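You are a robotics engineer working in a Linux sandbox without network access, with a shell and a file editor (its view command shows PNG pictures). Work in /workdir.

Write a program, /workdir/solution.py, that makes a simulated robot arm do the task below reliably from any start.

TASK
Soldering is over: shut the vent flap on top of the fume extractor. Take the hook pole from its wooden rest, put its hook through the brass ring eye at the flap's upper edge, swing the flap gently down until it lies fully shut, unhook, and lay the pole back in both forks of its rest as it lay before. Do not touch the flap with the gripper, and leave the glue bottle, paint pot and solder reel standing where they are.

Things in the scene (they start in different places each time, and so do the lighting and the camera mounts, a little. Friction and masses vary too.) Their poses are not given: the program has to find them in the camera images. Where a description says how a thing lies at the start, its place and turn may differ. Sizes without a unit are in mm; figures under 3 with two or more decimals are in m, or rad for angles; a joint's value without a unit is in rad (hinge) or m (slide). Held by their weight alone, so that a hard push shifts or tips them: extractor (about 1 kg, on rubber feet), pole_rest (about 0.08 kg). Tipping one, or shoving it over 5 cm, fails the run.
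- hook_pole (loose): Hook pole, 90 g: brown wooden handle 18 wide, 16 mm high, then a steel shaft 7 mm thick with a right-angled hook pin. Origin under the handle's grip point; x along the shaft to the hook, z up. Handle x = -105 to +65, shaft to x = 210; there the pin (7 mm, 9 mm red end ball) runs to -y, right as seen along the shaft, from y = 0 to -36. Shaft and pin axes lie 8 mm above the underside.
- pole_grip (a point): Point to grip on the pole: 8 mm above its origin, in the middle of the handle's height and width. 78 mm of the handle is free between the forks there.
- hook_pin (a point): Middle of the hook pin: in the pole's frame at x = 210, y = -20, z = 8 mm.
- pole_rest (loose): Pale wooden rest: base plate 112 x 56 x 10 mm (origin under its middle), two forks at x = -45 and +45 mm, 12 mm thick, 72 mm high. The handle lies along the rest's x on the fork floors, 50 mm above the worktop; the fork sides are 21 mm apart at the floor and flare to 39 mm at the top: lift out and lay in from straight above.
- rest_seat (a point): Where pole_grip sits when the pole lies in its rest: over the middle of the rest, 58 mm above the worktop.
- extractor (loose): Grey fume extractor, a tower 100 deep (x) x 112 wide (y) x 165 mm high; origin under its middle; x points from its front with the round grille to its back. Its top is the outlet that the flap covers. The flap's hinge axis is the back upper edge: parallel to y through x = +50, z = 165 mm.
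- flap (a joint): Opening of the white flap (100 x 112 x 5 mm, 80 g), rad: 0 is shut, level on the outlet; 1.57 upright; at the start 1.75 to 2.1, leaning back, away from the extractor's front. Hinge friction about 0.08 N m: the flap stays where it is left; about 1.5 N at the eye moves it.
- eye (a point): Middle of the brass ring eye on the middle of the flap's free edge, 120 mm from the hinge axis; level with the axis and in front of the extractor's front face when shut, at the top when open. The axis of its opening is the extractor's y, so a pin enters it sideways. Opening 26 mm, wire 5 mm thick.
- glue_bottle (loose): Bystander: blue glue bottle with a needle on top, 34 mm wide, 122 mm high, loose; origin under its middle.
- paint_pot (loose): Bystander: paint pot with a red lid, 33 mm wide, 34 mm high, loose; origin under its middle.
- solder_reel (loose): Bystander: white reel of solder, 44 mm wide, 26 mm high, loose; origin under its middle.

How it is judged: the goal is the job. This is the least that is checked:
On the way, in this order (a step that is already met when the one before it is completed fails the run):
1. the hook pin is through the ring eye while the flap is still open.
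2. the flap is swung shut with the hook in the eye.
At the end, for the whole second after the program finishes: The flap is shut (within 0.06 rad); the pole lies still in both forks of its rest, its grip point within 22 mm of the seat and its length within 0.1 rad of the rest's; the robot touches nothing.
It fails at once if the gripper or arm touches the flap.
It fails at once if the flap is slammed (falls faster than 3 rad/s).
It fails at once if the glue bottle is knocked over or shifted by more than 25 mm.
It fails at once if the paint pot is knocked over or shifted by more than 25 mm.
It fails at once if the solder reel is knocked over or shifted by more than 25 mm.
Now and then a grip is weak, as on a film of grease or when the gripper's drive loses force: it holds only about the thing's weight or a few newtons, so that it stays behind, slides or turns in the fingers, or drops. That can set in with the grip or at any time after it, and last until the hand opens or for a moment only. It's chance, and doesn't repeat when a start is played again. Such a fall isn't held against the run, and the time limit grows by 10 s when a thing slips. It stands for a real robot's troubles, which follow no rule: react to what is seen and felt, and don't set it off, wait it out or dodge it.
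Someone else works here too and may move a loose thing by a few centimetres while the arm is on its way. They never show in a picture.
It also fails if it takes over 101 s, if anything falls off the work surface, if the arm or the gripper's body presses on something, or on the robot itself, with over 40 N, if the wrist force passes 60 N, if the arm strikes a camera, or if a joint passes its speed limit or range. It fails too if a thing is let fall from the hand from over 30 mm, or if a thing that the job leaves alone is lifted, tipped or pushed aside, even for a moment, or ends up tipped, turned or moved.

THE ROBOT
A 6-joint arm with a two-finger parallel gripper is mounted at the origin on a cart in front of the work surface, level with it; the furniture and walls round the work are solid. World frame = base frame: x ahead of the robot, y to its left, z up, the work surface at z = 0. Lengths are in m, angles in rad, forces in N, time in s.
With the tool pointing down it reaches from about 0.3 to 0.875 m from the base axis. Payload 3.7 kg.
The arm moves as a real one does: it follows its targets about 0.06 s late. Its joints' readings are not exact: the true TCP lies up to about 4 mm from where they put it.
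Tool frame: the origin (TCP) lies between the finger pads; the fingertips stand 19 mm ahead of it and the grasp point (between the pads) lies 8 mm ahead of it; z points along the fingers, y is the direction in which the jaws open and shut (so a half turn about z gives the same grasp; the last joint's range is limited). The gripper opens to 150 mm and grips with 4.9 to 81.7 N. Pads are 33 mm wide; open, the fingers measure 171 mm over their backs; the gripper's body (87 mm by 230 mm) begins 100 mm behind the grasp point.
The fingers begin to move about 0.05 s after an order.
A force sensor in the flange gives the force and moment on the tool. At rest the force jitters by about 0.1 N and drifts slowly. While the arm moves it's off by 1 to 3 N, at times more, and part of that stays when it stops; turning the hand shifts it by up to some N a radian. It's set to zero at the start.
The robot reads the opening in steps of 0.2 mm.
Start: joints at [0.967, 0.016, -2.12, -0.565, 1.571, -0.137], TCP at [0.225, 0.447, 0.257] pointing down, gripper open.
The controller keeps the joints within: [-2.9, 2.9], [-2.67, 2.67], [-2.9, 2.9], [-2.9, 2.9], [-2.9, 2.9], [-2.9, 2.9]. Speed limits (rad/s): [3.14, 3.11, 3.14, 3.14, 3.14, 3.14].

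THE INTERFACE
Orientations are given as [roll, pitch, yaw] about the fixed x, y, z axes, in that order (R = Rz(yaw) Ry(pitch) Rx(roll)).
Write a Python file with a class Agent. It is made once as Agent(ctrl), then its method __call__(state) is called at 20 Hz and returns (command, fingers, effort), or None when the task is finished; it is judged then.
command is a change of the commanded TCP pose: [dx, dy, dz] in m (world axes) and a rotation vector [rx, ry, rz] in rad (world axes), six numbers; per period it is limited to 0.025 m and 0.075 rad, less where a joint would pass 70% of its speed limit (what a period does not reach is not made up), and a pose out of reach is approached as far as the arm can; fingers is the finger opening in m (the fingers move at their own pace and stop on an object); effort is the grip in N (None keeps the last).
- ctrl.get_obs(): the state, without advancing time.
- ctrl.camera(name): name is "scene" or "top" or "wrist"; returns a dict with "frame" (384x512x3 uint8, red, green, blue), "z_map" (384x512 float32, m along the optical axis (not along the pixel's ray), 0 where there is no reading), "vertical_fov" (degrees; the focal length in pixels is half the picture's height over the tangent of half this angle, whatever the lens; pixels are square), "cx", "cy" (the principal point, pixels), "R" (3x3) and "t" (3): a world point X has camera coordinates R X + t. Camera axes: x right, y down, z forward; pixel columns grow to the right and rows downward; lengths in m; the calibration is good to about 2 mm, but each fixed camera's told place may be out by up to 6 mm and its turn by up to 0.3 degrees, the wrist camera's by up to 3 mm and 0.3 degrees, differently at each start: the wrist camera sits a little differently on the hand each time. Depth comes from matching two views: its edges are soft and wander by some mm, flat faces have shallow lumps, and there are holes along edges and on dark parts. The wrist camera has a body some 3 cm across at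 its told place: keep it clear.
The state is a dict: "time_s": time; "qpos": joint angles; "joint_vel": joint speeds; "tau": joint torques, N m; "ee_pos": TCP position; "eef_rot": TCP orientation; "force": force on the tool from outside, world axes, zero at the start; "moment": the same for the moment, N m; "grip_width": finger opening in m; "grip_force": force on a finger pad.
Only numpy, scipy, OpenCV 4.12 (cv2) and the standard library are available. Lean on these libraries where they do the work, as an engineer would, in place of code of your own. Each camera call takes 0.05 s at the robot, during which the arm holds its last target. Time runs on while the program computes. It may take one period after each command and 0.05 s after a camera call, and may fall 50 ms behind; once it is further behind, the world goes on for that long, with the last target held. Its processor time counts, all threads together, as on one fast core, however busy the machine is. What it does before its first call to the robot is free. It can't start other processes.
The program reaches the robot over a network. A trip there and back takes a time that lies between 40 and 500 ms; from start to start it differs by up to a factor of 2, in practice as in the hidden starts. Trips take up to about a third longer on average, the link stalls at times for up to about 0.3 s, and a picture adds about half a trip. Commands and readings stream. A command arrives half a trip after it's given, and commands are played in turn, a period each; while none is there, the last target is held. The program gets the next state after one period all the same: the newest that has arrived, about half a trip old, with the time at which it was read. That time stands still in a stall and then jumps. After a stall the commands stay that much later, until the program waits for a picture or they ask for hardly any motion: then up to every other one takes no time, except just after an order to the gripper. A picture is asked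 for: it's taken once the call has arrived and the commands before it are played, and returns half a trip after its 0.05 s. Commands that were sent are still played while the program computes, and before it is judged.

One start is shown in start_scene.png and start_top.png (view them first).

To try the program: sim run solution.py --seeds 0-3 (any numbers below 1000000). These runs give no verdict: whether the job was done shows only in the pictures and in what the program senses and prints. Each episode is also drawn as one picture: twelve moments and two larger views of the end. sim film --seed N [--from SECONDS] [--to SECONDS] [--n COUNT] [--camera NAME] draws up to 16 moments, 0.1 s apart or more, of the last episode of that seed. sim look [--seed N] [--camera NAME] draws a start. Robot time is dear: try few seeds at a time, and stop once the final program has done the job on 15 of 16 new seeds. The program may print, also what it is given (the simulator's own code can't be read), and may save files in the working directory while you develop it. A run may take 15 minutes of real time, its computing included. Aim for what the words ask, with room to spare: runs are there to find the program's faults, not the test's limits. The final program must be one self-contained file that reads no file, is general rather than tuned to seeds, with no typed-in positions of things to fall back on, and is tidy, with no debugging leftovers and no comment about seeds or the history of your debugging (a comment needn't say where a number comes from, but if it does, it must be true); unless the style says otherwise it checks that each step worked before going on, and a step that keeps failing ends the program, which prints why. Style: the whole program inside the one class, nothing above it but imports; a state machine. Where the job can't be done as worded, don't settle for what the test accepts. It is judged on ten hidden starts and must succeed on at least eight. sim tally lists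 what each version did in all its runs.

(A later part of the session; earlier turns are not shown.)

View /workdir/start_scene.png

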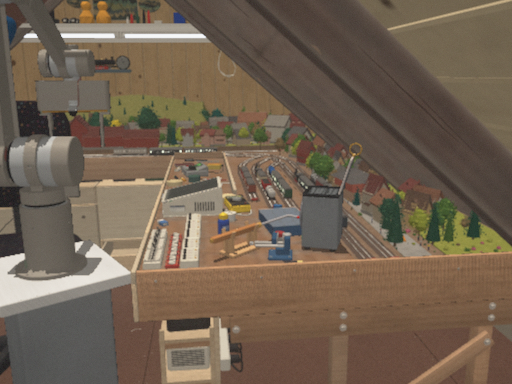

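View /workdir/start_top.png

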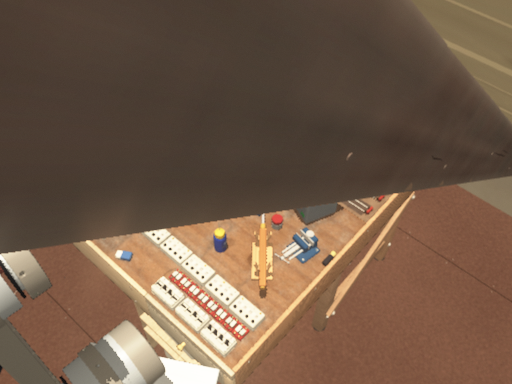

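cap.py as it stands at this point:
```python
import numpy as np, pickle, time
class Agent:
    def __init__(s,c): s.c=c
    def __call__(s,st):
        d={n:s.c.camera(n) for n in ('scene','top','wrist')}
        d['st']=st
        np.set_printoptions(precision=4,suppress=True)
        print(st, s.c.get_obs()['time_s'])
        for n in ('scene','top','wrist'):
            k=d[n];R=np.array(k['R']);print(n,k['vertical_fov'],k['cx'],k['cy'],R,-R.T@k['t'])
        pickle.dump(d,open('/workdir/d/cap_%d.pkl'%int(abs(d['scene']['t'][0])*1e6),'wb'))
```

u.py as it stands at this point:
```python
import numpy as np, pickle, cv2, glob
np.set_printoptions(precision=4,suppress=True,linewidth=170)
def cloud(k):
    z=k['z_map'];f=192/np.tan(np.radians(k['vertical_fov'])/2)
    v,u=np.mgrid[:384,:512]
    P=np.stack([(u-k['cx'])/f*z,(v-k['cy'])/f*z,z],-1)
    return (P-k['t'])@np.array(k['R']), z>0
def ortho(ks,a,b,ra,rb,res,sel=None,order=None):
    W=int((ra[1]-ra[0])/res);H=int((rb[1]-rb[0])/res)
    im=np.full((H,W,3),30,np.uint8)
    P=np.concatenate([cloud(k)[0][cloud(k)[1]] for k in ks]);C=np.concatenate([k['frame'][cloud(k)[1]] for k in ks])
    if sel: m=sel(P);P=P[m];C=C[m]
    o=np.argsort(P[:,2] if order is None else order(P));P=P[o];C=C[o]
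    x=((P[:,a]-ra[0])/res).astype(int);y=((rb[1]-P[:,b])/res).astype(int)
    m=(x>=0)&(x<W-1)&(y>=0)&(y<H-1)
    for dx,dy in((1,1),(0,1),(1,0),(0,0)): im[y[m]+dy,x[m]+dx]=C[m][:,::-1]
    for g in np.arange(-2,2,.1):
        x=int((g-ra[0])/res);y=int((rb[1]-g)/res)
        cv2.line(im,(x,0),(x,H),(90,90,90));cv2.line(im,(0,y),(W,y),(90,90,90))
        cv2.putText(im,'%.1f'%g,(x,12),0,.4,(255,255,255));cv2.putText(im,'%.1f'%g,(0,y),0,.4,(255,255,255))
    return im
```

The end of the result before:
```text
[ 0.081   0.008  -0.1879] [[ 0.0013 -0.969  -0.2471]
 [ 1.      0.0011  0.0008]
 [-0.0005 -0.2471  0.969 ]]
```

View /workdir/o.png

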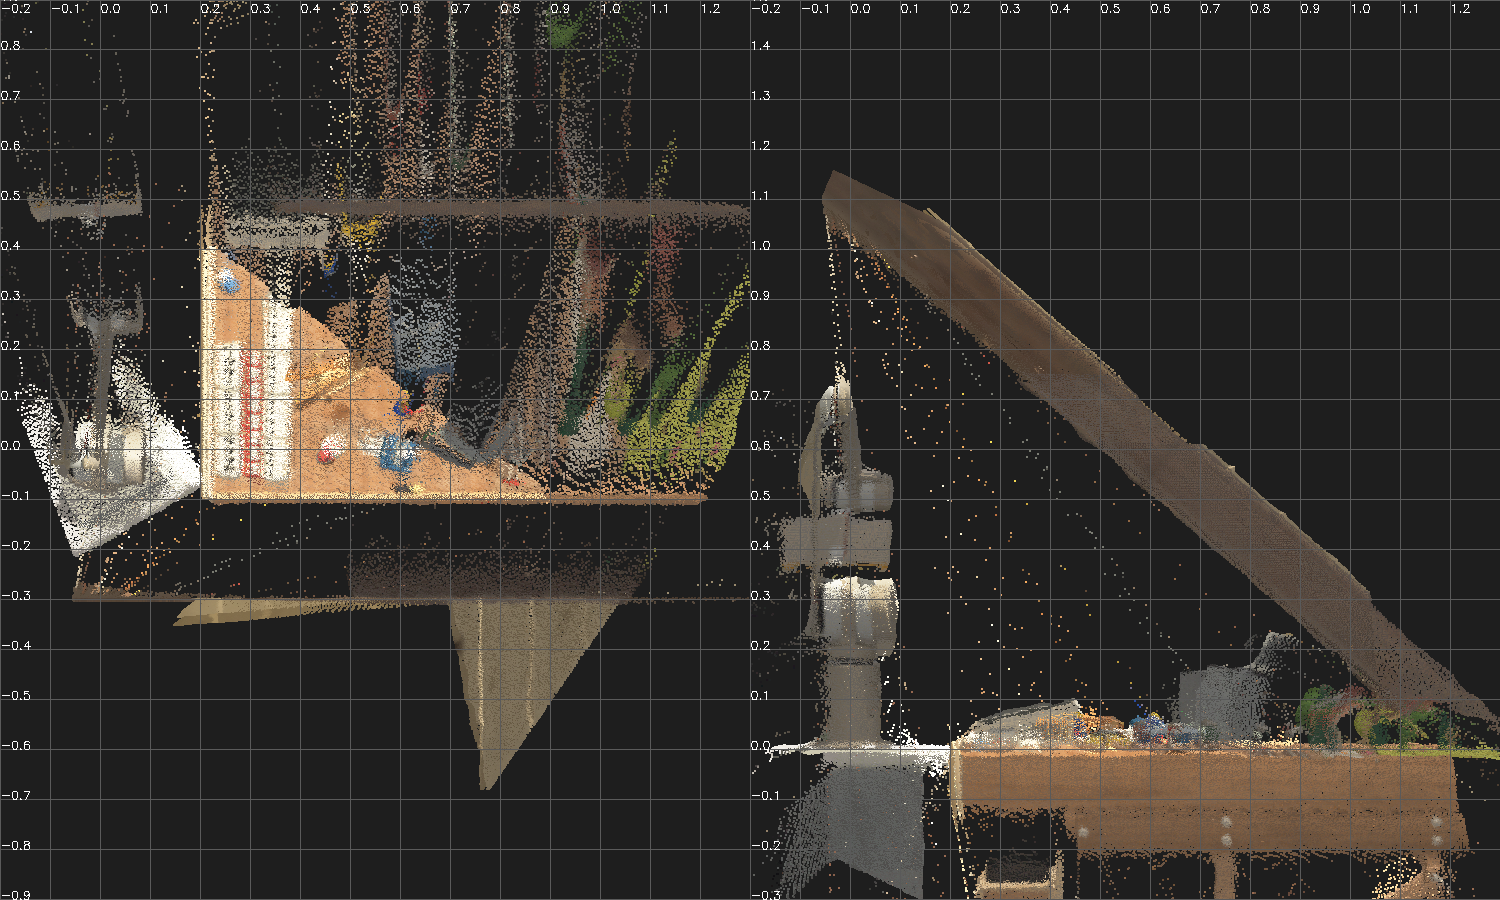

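```bash
cd /workdir; cat > cap.py <<'E'
import numpy as np, pickle, time
from scipy.spatial.transform import Rotation as Ro
class Agent:
    def __init__(s,c): s.c=c; s.g=None; s.log=[]
    def __call__(s,st):
        s.st=st
        if s.g is None:
            s.p=np.array(st['ee_pos']); s.R=Ro.from_euler('xyz',st['eef_rot']); s.g=s.run(); s.w=.15
        s.log.append((st,s.p.copy()))
        d=next(s.g,None)
        return None if d is None else (d,s.w,40)
    def move(s,r,az,z,tilt,T):
        p=np.array([r*np.cos(az),r*np.sin(az),z]); R=Ro.from_euler('xyz',[np.pi,-np.radians(tilt),az])
        p0=s.p.copy(); w=(R*s.R.inv()).as_rotvec(); n=int(T*20); l=0
        r0=np.hypot(*p0[:2]);a0=np.arctan2(p0[1],p0[0])
        for i in range(1,n+1):
            f=.5-.5*np.cos(np.pi*i/n); rr=r0+(r-r0)*f; a=a0+(az-a0)*f
            q=np.array([rr*np.cos(a),rr*np.sin(a),p0[2]+(z-p0[2])*f])
            d=np.r_[q-s.p,w*(f-l)]; l=f; s.p=q; yield d
        s.R=R
        for i in range(4): yield np.zeros(6)
    def run(s):
        D=[s.c.camera('scene')]
        s.w=.06
        for a in [(.42,-.3,.22,20,2.6),(.45,-.38,.31,38,1.),(.55,-.42,.32,38,1.)]:
            yield from s.move(*a)
            k=s.c.camera('wrist'); k['st']=s.c.get_obs(); D.append(k); print(k['st']['time_s'],k['st']['ee_pos']-s.p,k['st']['qpos'],k['st']['force'])
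        pickle.dump((D,s.log),open('/workdir/d/sv_%d.pkl'%int(abs(D[0]['t'][0])*1e6),'wb'))
E
sim run cap.py --seeds 0-4; python3 -c "
from u import *
cv2.imwrite('o.png',np.vstack([np.hstack([k['frame'][...,::-1] for k in pickle.load(open(f,'rb'))[0][1:]]) for f in sorted(glob.glob('d/sv*'))]))"
```

View /workdir/o.png

```text
seed 0: ran (8.92 s)
  peaks (forces smoothed over 0.04 s; joint_speed as a share of its limit): {'wrist_N': 2.09, 'joint_speed': 0.28}
  printed:
    3.8333 [9.54917577e-05 6.11299227e-05 4.35335232e-04] [-0.50668398 -0.01706424 -2.74476003 -1.50034089  1.64099805 -0.19435036] [ 6.83766134 -8.7505169   3.06882419]
    5.5833 [3.76743409e-05 8.03590588e-05 5.27565321e-04] [-0.61601102 -0.00451535 -2.78427756 -1.86004653  1.71522679 -0.1871635 ] [ 6.04326579 -9.20422909  5.08296201]
    7.4667 [1.34942371e-04 8.70862618e-05 1.15956332e-04] [-0.59483158  0.16543684 -2.50477483 -1.7558354   1.67810178 -0.13813921] [ 5.85936575 -9.67860339  5.41459779]
seed 1: ran (8.5 s)
  peaks (forces smoothed over 0.04 s; joint_speed as a share of its limit): {'wrist_N': 1.33, 'joint_speed': 0.28}
  printed:
    3.6583 [5.85531573e-05 9.70924300e-05 3.97028093e-04] [-0.50664393 -0.01709625 -2.74483967 -1.50027825  1.64098659 -0.19433131] [-9.06269525  1.39902197 -1.53171657]
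    5.325 [6.60384399e-05 8.08032193e-05 5.23730175e-04] [-0.61595582 -0.00443078 -2.78421582 -1.86006785  1.71519778 -0.18717806] [-10.36439985   2.05560904  -2.62516108]
    7.025 [ 1.52466673e-04  8.99861832e-05 -9.54296537e-06] [-0.59480544  0.16563962 -2.50473776 -1.75573369  1.67809421 -0.13816772] [-10.81887614   2.51295107  -2.49099944]
seed 2: ran (8.62 s)
  peaks (forces smoothed over 0.04 s; joint_speed as a share of its limit): {'wrist_N': 1.73, 'joint_speed': 0.28}
  printed:
    3.6667 [6.46229298e-05 8.48260642e-05 4.16649644e-04] [-0.50667596 -0.01711526 -2.74483614 -1.50031303  1.64100755 -0.19433051] [-2.24016142 -1.27966241  0.54728435]
    5.4083 [0.00015142 0.00025704 0.00049869] [-0.61552682 -0.00433875 -2.78419099 -1.86007922  1.71521924 -0.1871608 ] [-3.40179468 -0.55689395 -0.33321675]
    7.1583 [1.38974157e-04 9.20993091e-05 1.32842330e-04] [-0.5948304   0.16538224 -2.50474968 -1.75575817  1.67812429 -0.13817095] [-3.74332344 -0.85335062 -0.21558313]
seed 3: ran (8.23 s)
  peaks (forces smoothed over 0.04 s; joint_speed as a share of its limit): {'wrist_N': 0.77, 'joint_speed': 0.28}
  printed:
    3.5167 [6.97999173e-05 6.94232896e-05 4.38128007e-04] [-0.5066789  -0.01715261 -2.74481141 -1.50030056  1.64096965 -0.1942629 ] [ 0.14500282 -2.54502039  0.23137472]
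    5.2 [6.70445494e-05 4.99101271e-05 5.55391545e-04] [-0.61599386 -0.00443972 -2.78418816 -1.86011887  1.71516645 -0.1870803 ] [-0.47543922 -2.01194996  0.32875231]
    6.8 [ 1.89863640e-04  7.15910662e-05 -1.65663596e-05] [-0.59479415  0.16579594 -2.50466907 -1.75587283  1.67809267 -0.13815223] [-0.75963366 -2.46387376  0.95343545]
seed 4: ran (9.01 s)
  peaks (forces smoothed over 0.04 s; joint_speed as a share of its limit): {'wrist_N': 2.61, 'joint_speed': 0.29}
  printed:
    3.7833 [6.47371131e-05 6.53128262e-05 4.41940616e-04] [-0.50670223 -0.01715897 -2.74483528 -1.50033874  1.64098341 -0.19428148] [ 0.89811395  6.64909285 -1.49116252]
    5.6417 [8.57838191e-05 1.14902813e-04 5.09548490e-04] [-0.61586687 -0.00434157 -2.7842268  -1.86015941  1.71519903 -0.18718798] [ 0.63130639  7.15050476 -3.25545927]
    7.5333 [0.00013595 0.00010318 0.00012427] [-0.59480129  0.16538856 -2.50477202 -1.75577705  1.67809197 -0.13816898] [ 0.66775276  6.86694738 -3.12357908]
seed 0 drawn, picture: /workdir/pics/film_7_0.png
seed 1 drawn, picture: /workdir/pics/film_7_1.png
seed 2 drawn, picture: /workdir/pics/film_7_2.png
seed 3 drawn, picture: /workdir/pics/film_7_3.png
seed 4 drawn, picture: /workdir/pics/film_7_4.png
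5 run
```

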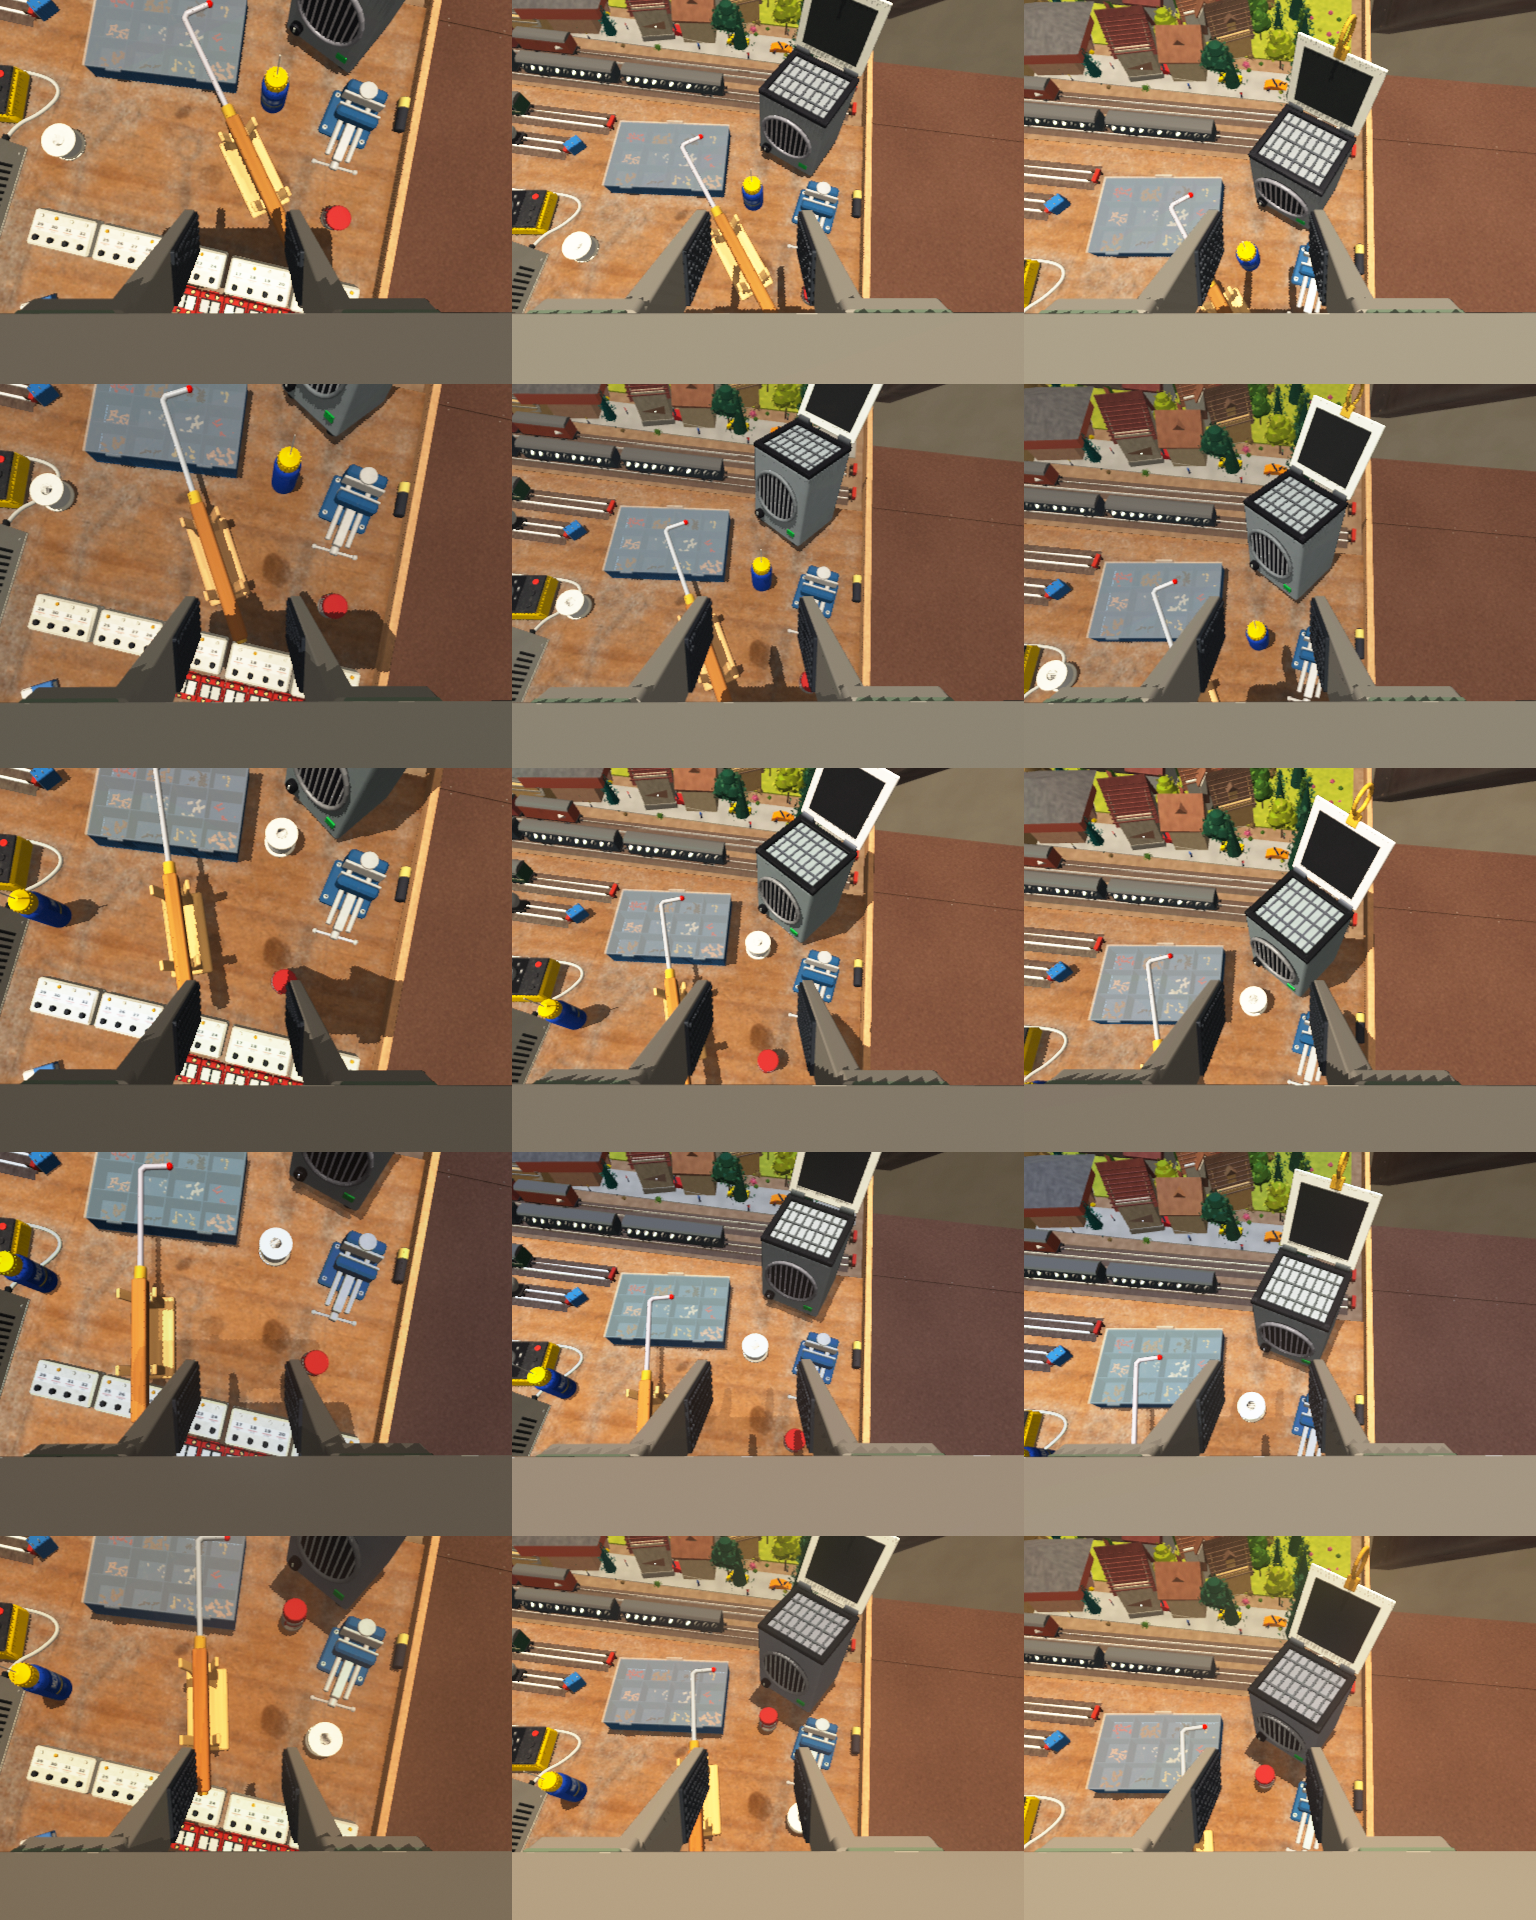

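```bash
cd /workdir; cat > kin.py <<'E'
from u import *
from scipy.spatial.transform import Rotation as Ro
from scipy.optimize import least_squares
import itertools
D,log=pickle.load(open(sorted(glob.glob('d/sv*'))[0],'rb'))
S=[l[0] for l in log][::3]
Q=np.array([s['qpos'] for s in S]);P=np.array([s['ee_pos'] for s in S]);RR=Ro.from_euler('xyz',[s['eef_rot'] for s in S])
for s in S[::4]: print(s['qpos'],s['ee_pos'],s['eef_rot'])
# planar model: linear in link lengths
Z=RR.apply([0,0,1])
rows=[];rhs=[]
for q,p,z in zip(Q,P,Z):
    Rz=Ro.from_euler('z',-q[0]);p=Rz.apply(p);z=Rz.apply(z)
    a=q[1];b=a-q[2];c=b+q[3]
    rows+= [[0,0,np.sin(a),np.sin(b),np.sin(c),z[0]],[0,1,0,0,0,z[1]],[1,0,np.cos(a),np.cos(b),np.cos(c),z[2]]];rhs+=list(p)
x,res,_,sv=np.linalg.lstsq(np.array(rows),rhs,rcond=None);print(x,np.sqrt(res/len(rhs)),sv)
E
python3 kin.py; python3 -c "
from u import *
o=[]
for f in sorted(glob.glob('d/sv*'))[:2]:
  D=pickle.load(open(f,'rb'))[0]
  r=[]
  for k,h in((D[1],.1),(D[3],.3)):
    P,m=cloud(k);c=cv2.applyColorMap((np.clip((P[...,2]+.01)/h,0,1)*255).astype('u1'),cv2.COLORMAP_TURBO);c[~m]=0;r.append(cv2.resize(c[:320],None,fx=1.8,fy=1.8,interpolation=0))
  o.append(np.hstack(r))
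cv2.imwrite('o.png',np.vstack(o))"
```

View /workdir/o.png

View /workdir/pics/film_7_0.png

```text
[ 0.9672  0.0164 -2.1196 -0.5643  1.5708 -0.1368] [0.2249 0.4464 0.2572] [-3.1414  0.001   1.104 ]
[ 0.944   0.0131 -2.1295 -0.5777  1.5673 -0.1358] [0.2355 0.4399 0.2568] [ 3.1373 -0.0054  1.0798]
[ 0.6362 -0.0312 -2.2727 -0.7562  1.5342 -0.1278] [0.3487 0.3306 0.2485] [ 3.0944 -0.0802  0.7643]
[ 0.1352 -0.0659 -2.499  -1.0799  1.5374 -0.1409] [0.4364 0.1195 0.2355] [ 3.0775 -0.2107  0.2793]
[-0.3372 -0.0429 -2.6853 -1.3909  1.6035 -0.1766] [ 0.423  -0.0671  0.225 ] [ 3.1157 -0.3199 -0.1512]
[-0.5065 -0.0169 -2.7448 -1.5003  1.641  -0.1943] [ 0.4013 -0.124   0.2203] [ 3.1414 -0.35   -0.3   ]
[-0.5553 -0.0294 -2.7686 -1.6581  1.6718 -0.1945] [ 0.41   -0.1435  0.263 ] [ 3.1375 -0.4991 -0.3345]
[-0.616  -0.004  -2.7842 -1.8601  1.7152 -0.187 ] [ 0.418  -0.1669  0.3104] [ 3.1414 -0.6643 -0.3801]
[-0.6022  0.0755 -2.6645 -1.8235  1.6965 -0.162 ] [ 0.4553 -0.191   0.3147] [-3.1415 -0.6645 -0.3975]
[0.2746 0.0682 0.4156 0.3268 0.2126 0.2578] [0.] [11.3127  6.4993  5.9202  1.9817  0.8814  0.1695]
```

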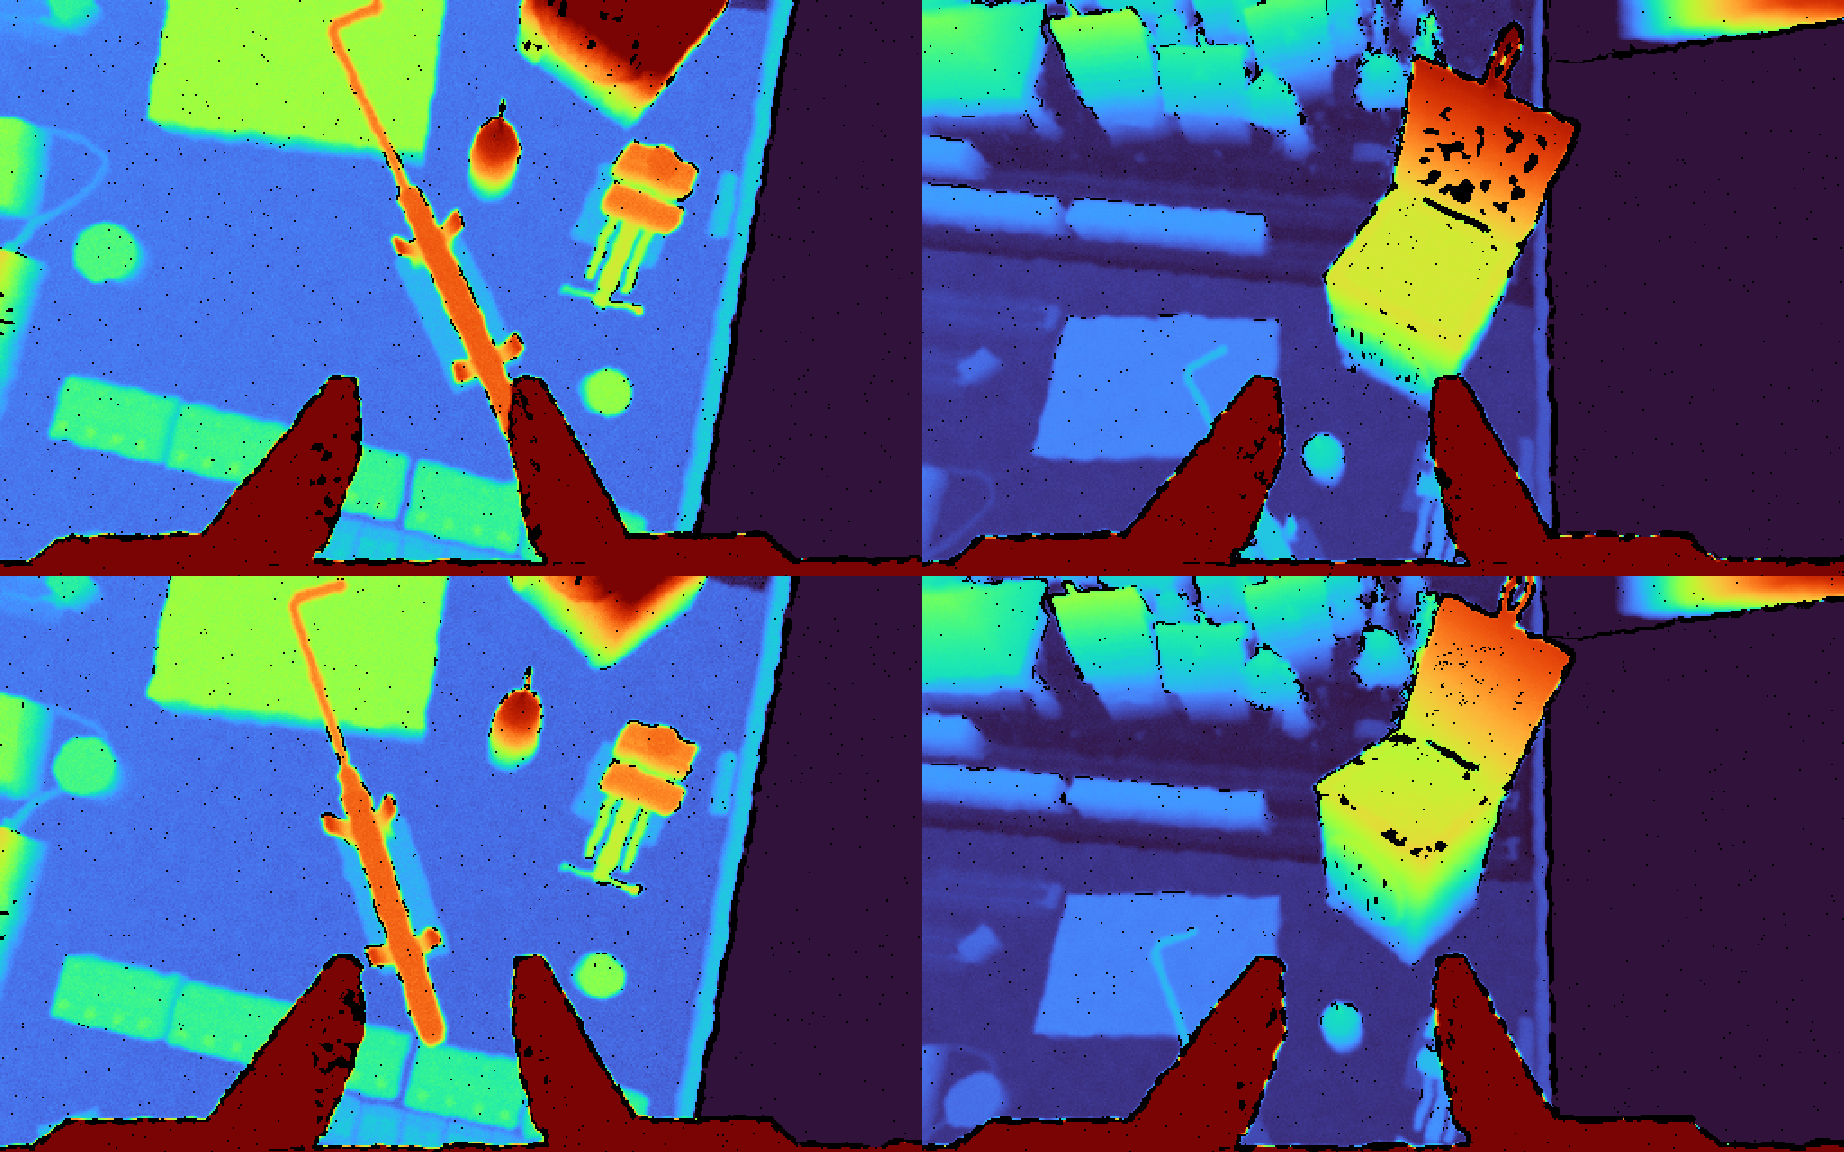

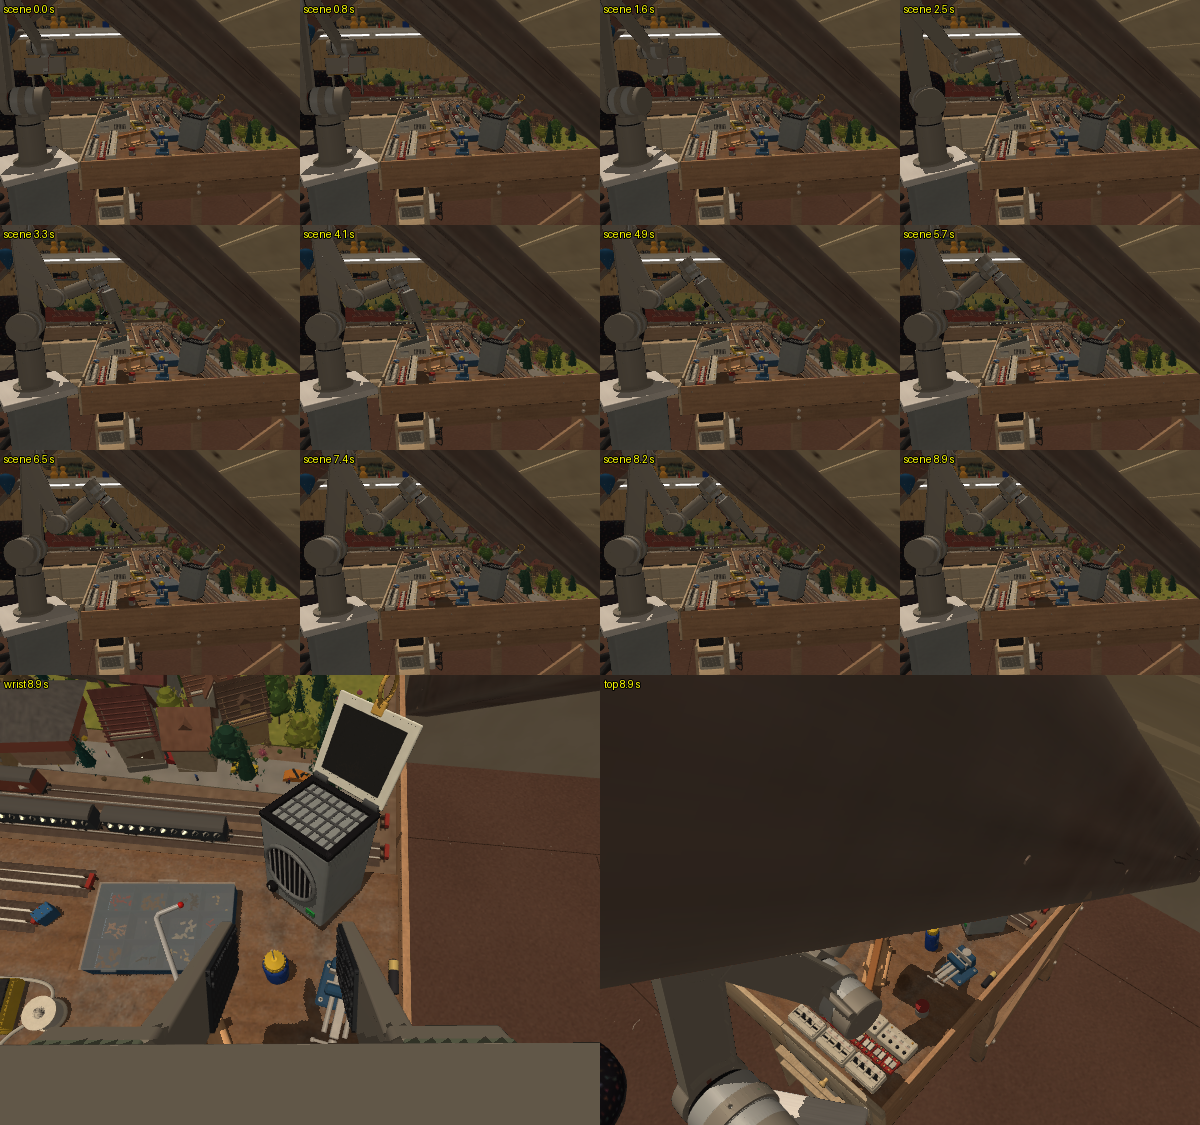

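```bash
cd /workdir; cat > head.txt <<'E'
import cv2
import numpy as np
from scipy.optimize import least_squares
from scipy.spatial.transform import Rotation


class Agent:
    """Shuts the extractor's flap with the hook pole.

    A state machine: each state is a generator that yields one command per period and returns
    the next state. Poses are 4x4 matrices. The pole's frame has its origin at the grip point,
    on the shaft's axis. The pole in the hand and its targets are all measured with the wrist
    camera, so that most of that camera's mounting error cancels.
    """

    # The things
    HANDLE_BACK = -0.105
    FERRULE_END = 0.075
    SHAFT_END = 0.210
    PIN_LENGTH = 0.036
    SEAT_HEIGHT = 0.058
    HINGE = (0.050, 0.0, 0.165)
    EYE_RADIUS = 0.120          # from the hinge axis to the middle of the eye
    EYE_PLAY = 0.0095           # from the middle of the eye until the pin meets the wire
E
cat > geo.txt <<'E'

    # ------------------------------------------------------------------ geometry

    @staticmethod
    def pose(position=(0, 0, 0), roll=0.0, pitch=0.0, yaw=0.0):
        pose = np.eye(4)
        pose[:3, :3] = Rotation.from_euler("xyz", [roll, pitch, yaw]).as_matrix()
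        pose[:3, 3] = position
        return pose

    @staticmethod
    def pose_along(position, axis):
        """The pose with x along the axis and y level."""
        side = np.cross([0, 0, 1], axis)
        side /= np.linalg.norm(side)
        pose = np.eye(4)
        pose[:3] = np.column_stack([axis, side, np.cross(axis, side), position])
        return pose

    @staticmethod
    def to_world(pose, points):
        return np.asarray(points) @ pose[:3, :3].T + pose[:3, 3]

    @staticmethod
    def to_local(pose, points):
        return (np.asarray(points) - pose[:3, 3]) @ pose[:3, :3]

    @staticmethod
    def heading(pose):
        return np.arctan2(pose[1, 0], pose[0, 0])

    @staticmethod
    def grid(*axes):
        return np.stack(np.meshgrid(*axes, indexing="ij"), -1).reshape(-1, len(axes))

    def gap(self, a, b, length):
        """How far two poses differ, at the origin or at a length along x."""
        ends = [[0, 0, 0], [length, 0, 0]]
        return np.linalg.norm(self.to_world(a, ends) - self.to_world(b, ends), axis=1).max()

    @staticmethod
    def box_distance(points, centre, half):
        excess = np.abs(points - centre) - half
        return np.linalg.norm(np.maximum(excess, 0), axis=-1) + np.minimum(excess.max(-1), 0)

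    def pole_distance(self, points):
        """Signed distance from the handle and shaft, in the pole's frame."""
        handle = self.box_distance(points[:, 1:], (0, 0), (0.005, 0.004)) - 0.004
        shaft = np.hypot(points[:, 1], points[:, 2]) - 0.0035
        return np.where(points[:, 0] < self.FERRULE_END, handle, shaft)

    def rest_distance(self, points):
        """Signed distance from the plate and forks, in the rest's frame."""
        folded = np.column_stack([np.abs(points[:, :2]), points[:, 2]])
        plate = self.box_distance(points, (0, 0, 0), (0.056, 0.028, 0.010))
        post = self.box_distance(folded, (0.045, 0, 0.025), (0.006, 0.016, 0.025))
        prong = self.to_local(self.pose((0.045, 0.018, 0.060), roll=-0.39), folded)
        prong = self.box_distance(prong, (0, 0, 0), (0.006, 0.003, 0.012))
        return np.minimum(np.minimum(plate, post), prong)

    def flap_pose(self, angle):
        """The flap's frame in the extractor's: origin on the hinge, the eye along -x."""
        return self.pose(self.HINGE, pitch=angle)

    def extractor_distance(self, points, angle):
        """Signed distance from the tower, flap and eye, in the extractor's frame."""
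        tower = self.box_distance(points, (0, 0, 0), (0.050, 0.056, 0.1625))
        local = self.to_local(self.flap_pose(angle), points)
        flap = self.box_distance(local, (-0.050, 0, 0), (0.050, 0.056, 0.0025))
        radial = np.hypot(local[:, 0] + self.EYE_RADIUS, local[:, 2]) - 0.0155
        eye = np.hypot(radial, local[:, 1]) - 0.0025
        return np.minimum(np.minimum(tower, flap), eye)
E
cat > t1.py <<'E'
from u import *
exec(open('head.txt').read()+open('geo.txt').read())
A=Agent()
def plot(L,C,a,b,ra,rb,res=.0005):
    W=int(round((ra[1]-ra[0])/res));H=int(round((rb[1]-rb[0])/res));im=np.full((H,W,3),(70,30,30),np.uint8)
    for g in np.arange(-30,40):
        c=(130,130,130) if g%5==0 else (80,60,60)
        x=int((g*.01-ra[0])/res);y=int((rb[1]-g*.01)/res);cv2.line(im,(x,0),(x,H),c);cv2.line(im,(0,y),(W,y),c)
        if g%5==0: cv2.putText(im,str(g*10),(x,12),0,.4,(255,255,255));cv2.putText(im,str(g*10),(0,y),0,.4,(255,255,255))
    x=((L[:,a]-ra[0])/res).astype(int);y=((rb[1]-L[:,b])/res).astype(int);m=(x>=0)&(x<W-1)&(y>=0)&(y<H-1)
    for dx,dy in((1,1),(0,1),(1,0),(0,0)): im[y[m]+dy,x[m]+dx]=C[m][:,::-1]
    return im
if __name__=='__main__':
  o=[];o2=[]
  for f in sorted(glob.glob('d/sv*')):
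    D=pickle.load(open(f,'rb'))[0];k=D[3];P,m=cloud(k)
    m&=(P[...,2]>.125)&(P[...,2]<.31)&(np.hypot(P[...,0]-.69,P[...,1]+.36)<.15)&(k['z_map']>.24)
    p=P[m];C=k['frame'][m];c=np.median(p[abs(p[:,2]-.165)<.008],0)
    r=least_squares(lambda x:A.extractor_distance(A.to_local(A.pose(x[:3],yaw=x[3]),p[::5]),x[4]),[c[0]+.005,c[1]-.005,0,-.9,2.],loss='soft_l1',f_scale=.001);x=r.x
    print('ext',x,np.median(abs(r.fun)))
    L=A.to_local(A.pose(x[:3],yaw=x[3]),p);s=abs(L[:,1])<.05
    o.append(np.vstack([plot(L[s],C[s],0,2,(-.07,.14),(.12,.31)),plot(L,C,0,1,(-.07,.14),(-.07,.07))]))
    k=D[1];P,m=cloud(k);print('table',np.median(P[m&(abs(P[...,2])<.008)][:,2]))
    n,lab,st,_=cv2.connectedComponentsWithStats((m&(abs(P[...,2]-.064)<.01)).astype('u1'));i=1+np.argmax(st[1:,3]);p=P[lab==i]
    c=np.median(p,0);v=np.linalg.svd(p-p.mean(0),full_matrices=False)[2][0];v*=np.sign(v[0]);T=A.pose(c-[0,0,.008],yaw=np.arctan2(v[1],v[0]))
    L=A.to_local(T,p);pr=L[(abs(L[:,1])>.016)&(L[:,0]<.1)&(L[:,0]>0)];T=T@A.pose((np.median(pr[:,0])-.045,0,0))
    r=least_squares(lambda x:A.pole_distance(A.to_local(T@A.pose((0,x[0],x[1]),0,x[2],x[3]),p)),np.zeros(4),loss='cauchy',f_scale=.001);x=r.x;T=T@A.pose((0,x[0],x[1]),0,x[2],x[3]);print('pole',T[:3,3],A.heading(T),x[2])
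    L=A.to_local(T,P[m]);C=k['frame'][m];s=(abs(L[:,1])<.045)&(L[:,2]>-.053);s2=s&(abs(abs(L[:,0])-.045)<.006);s3=abs(L[:,1])<.002
    o2.append(np.hstack([plot(L[s],C[s],0,1,(-.12,.23),(-.05,.05)),plot(L[s2],C[s2],1,2,(-.05,.05),(-.07,.03)),plot(L[s3],C[s3],0,2,(-.12,.23),(-.05,.05))]))
  cv2.imwrite('o.png',np.hstack(o[:4]));cv2.imwrite('o2.png',np.vstack(o2))
E
python3 t1.py
```

View /workdir/o.png

View /workdir/o2.png

```text
ext [ 0.6427 -0.3294  0.0007 -0.9743  1.7807] 0.0011025309296796974
table 0.004336383279281867
pole [ 0.4762 -0.1564  0.0617] 0.1346043996385761 0.0010592928564441097
ext [ 0.6878 -0.3411 -0.0017 -1.1549  2.2114] 0.0017672509452048852
table 0.0032610740258217363
pole [ 0.485  -0.107   0.0606] 0.018742083182038436 -0.0005967745860537741
ext [ 0.6484 -0.3267 -0.0017 -1.1491  1.9491] 0.001003903143742947
table 0.0020881157691017716
pole [ 0.5114 -0.0703  0.0597] -0.13962654258989898 0.0012898805066866735
ext [ 0.6603 -0.3379 -0.0022 -0.8293  2.032 ] 0.0010754569958814414
table 0.0004986343883491555
pole [ 0.4995 -0.0201  0.0581] -0.26685306577480616 0.0013245964528995266
ext [ 0.6438 -0.3297 -0.0041 -1.0125  2.055 ] 0.0010355286882293454
table -0.0011998048320624793
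pole [ 0.4939 -0.0939  0.057 ] -0.2685097846744971 0.00010069026347386101
```

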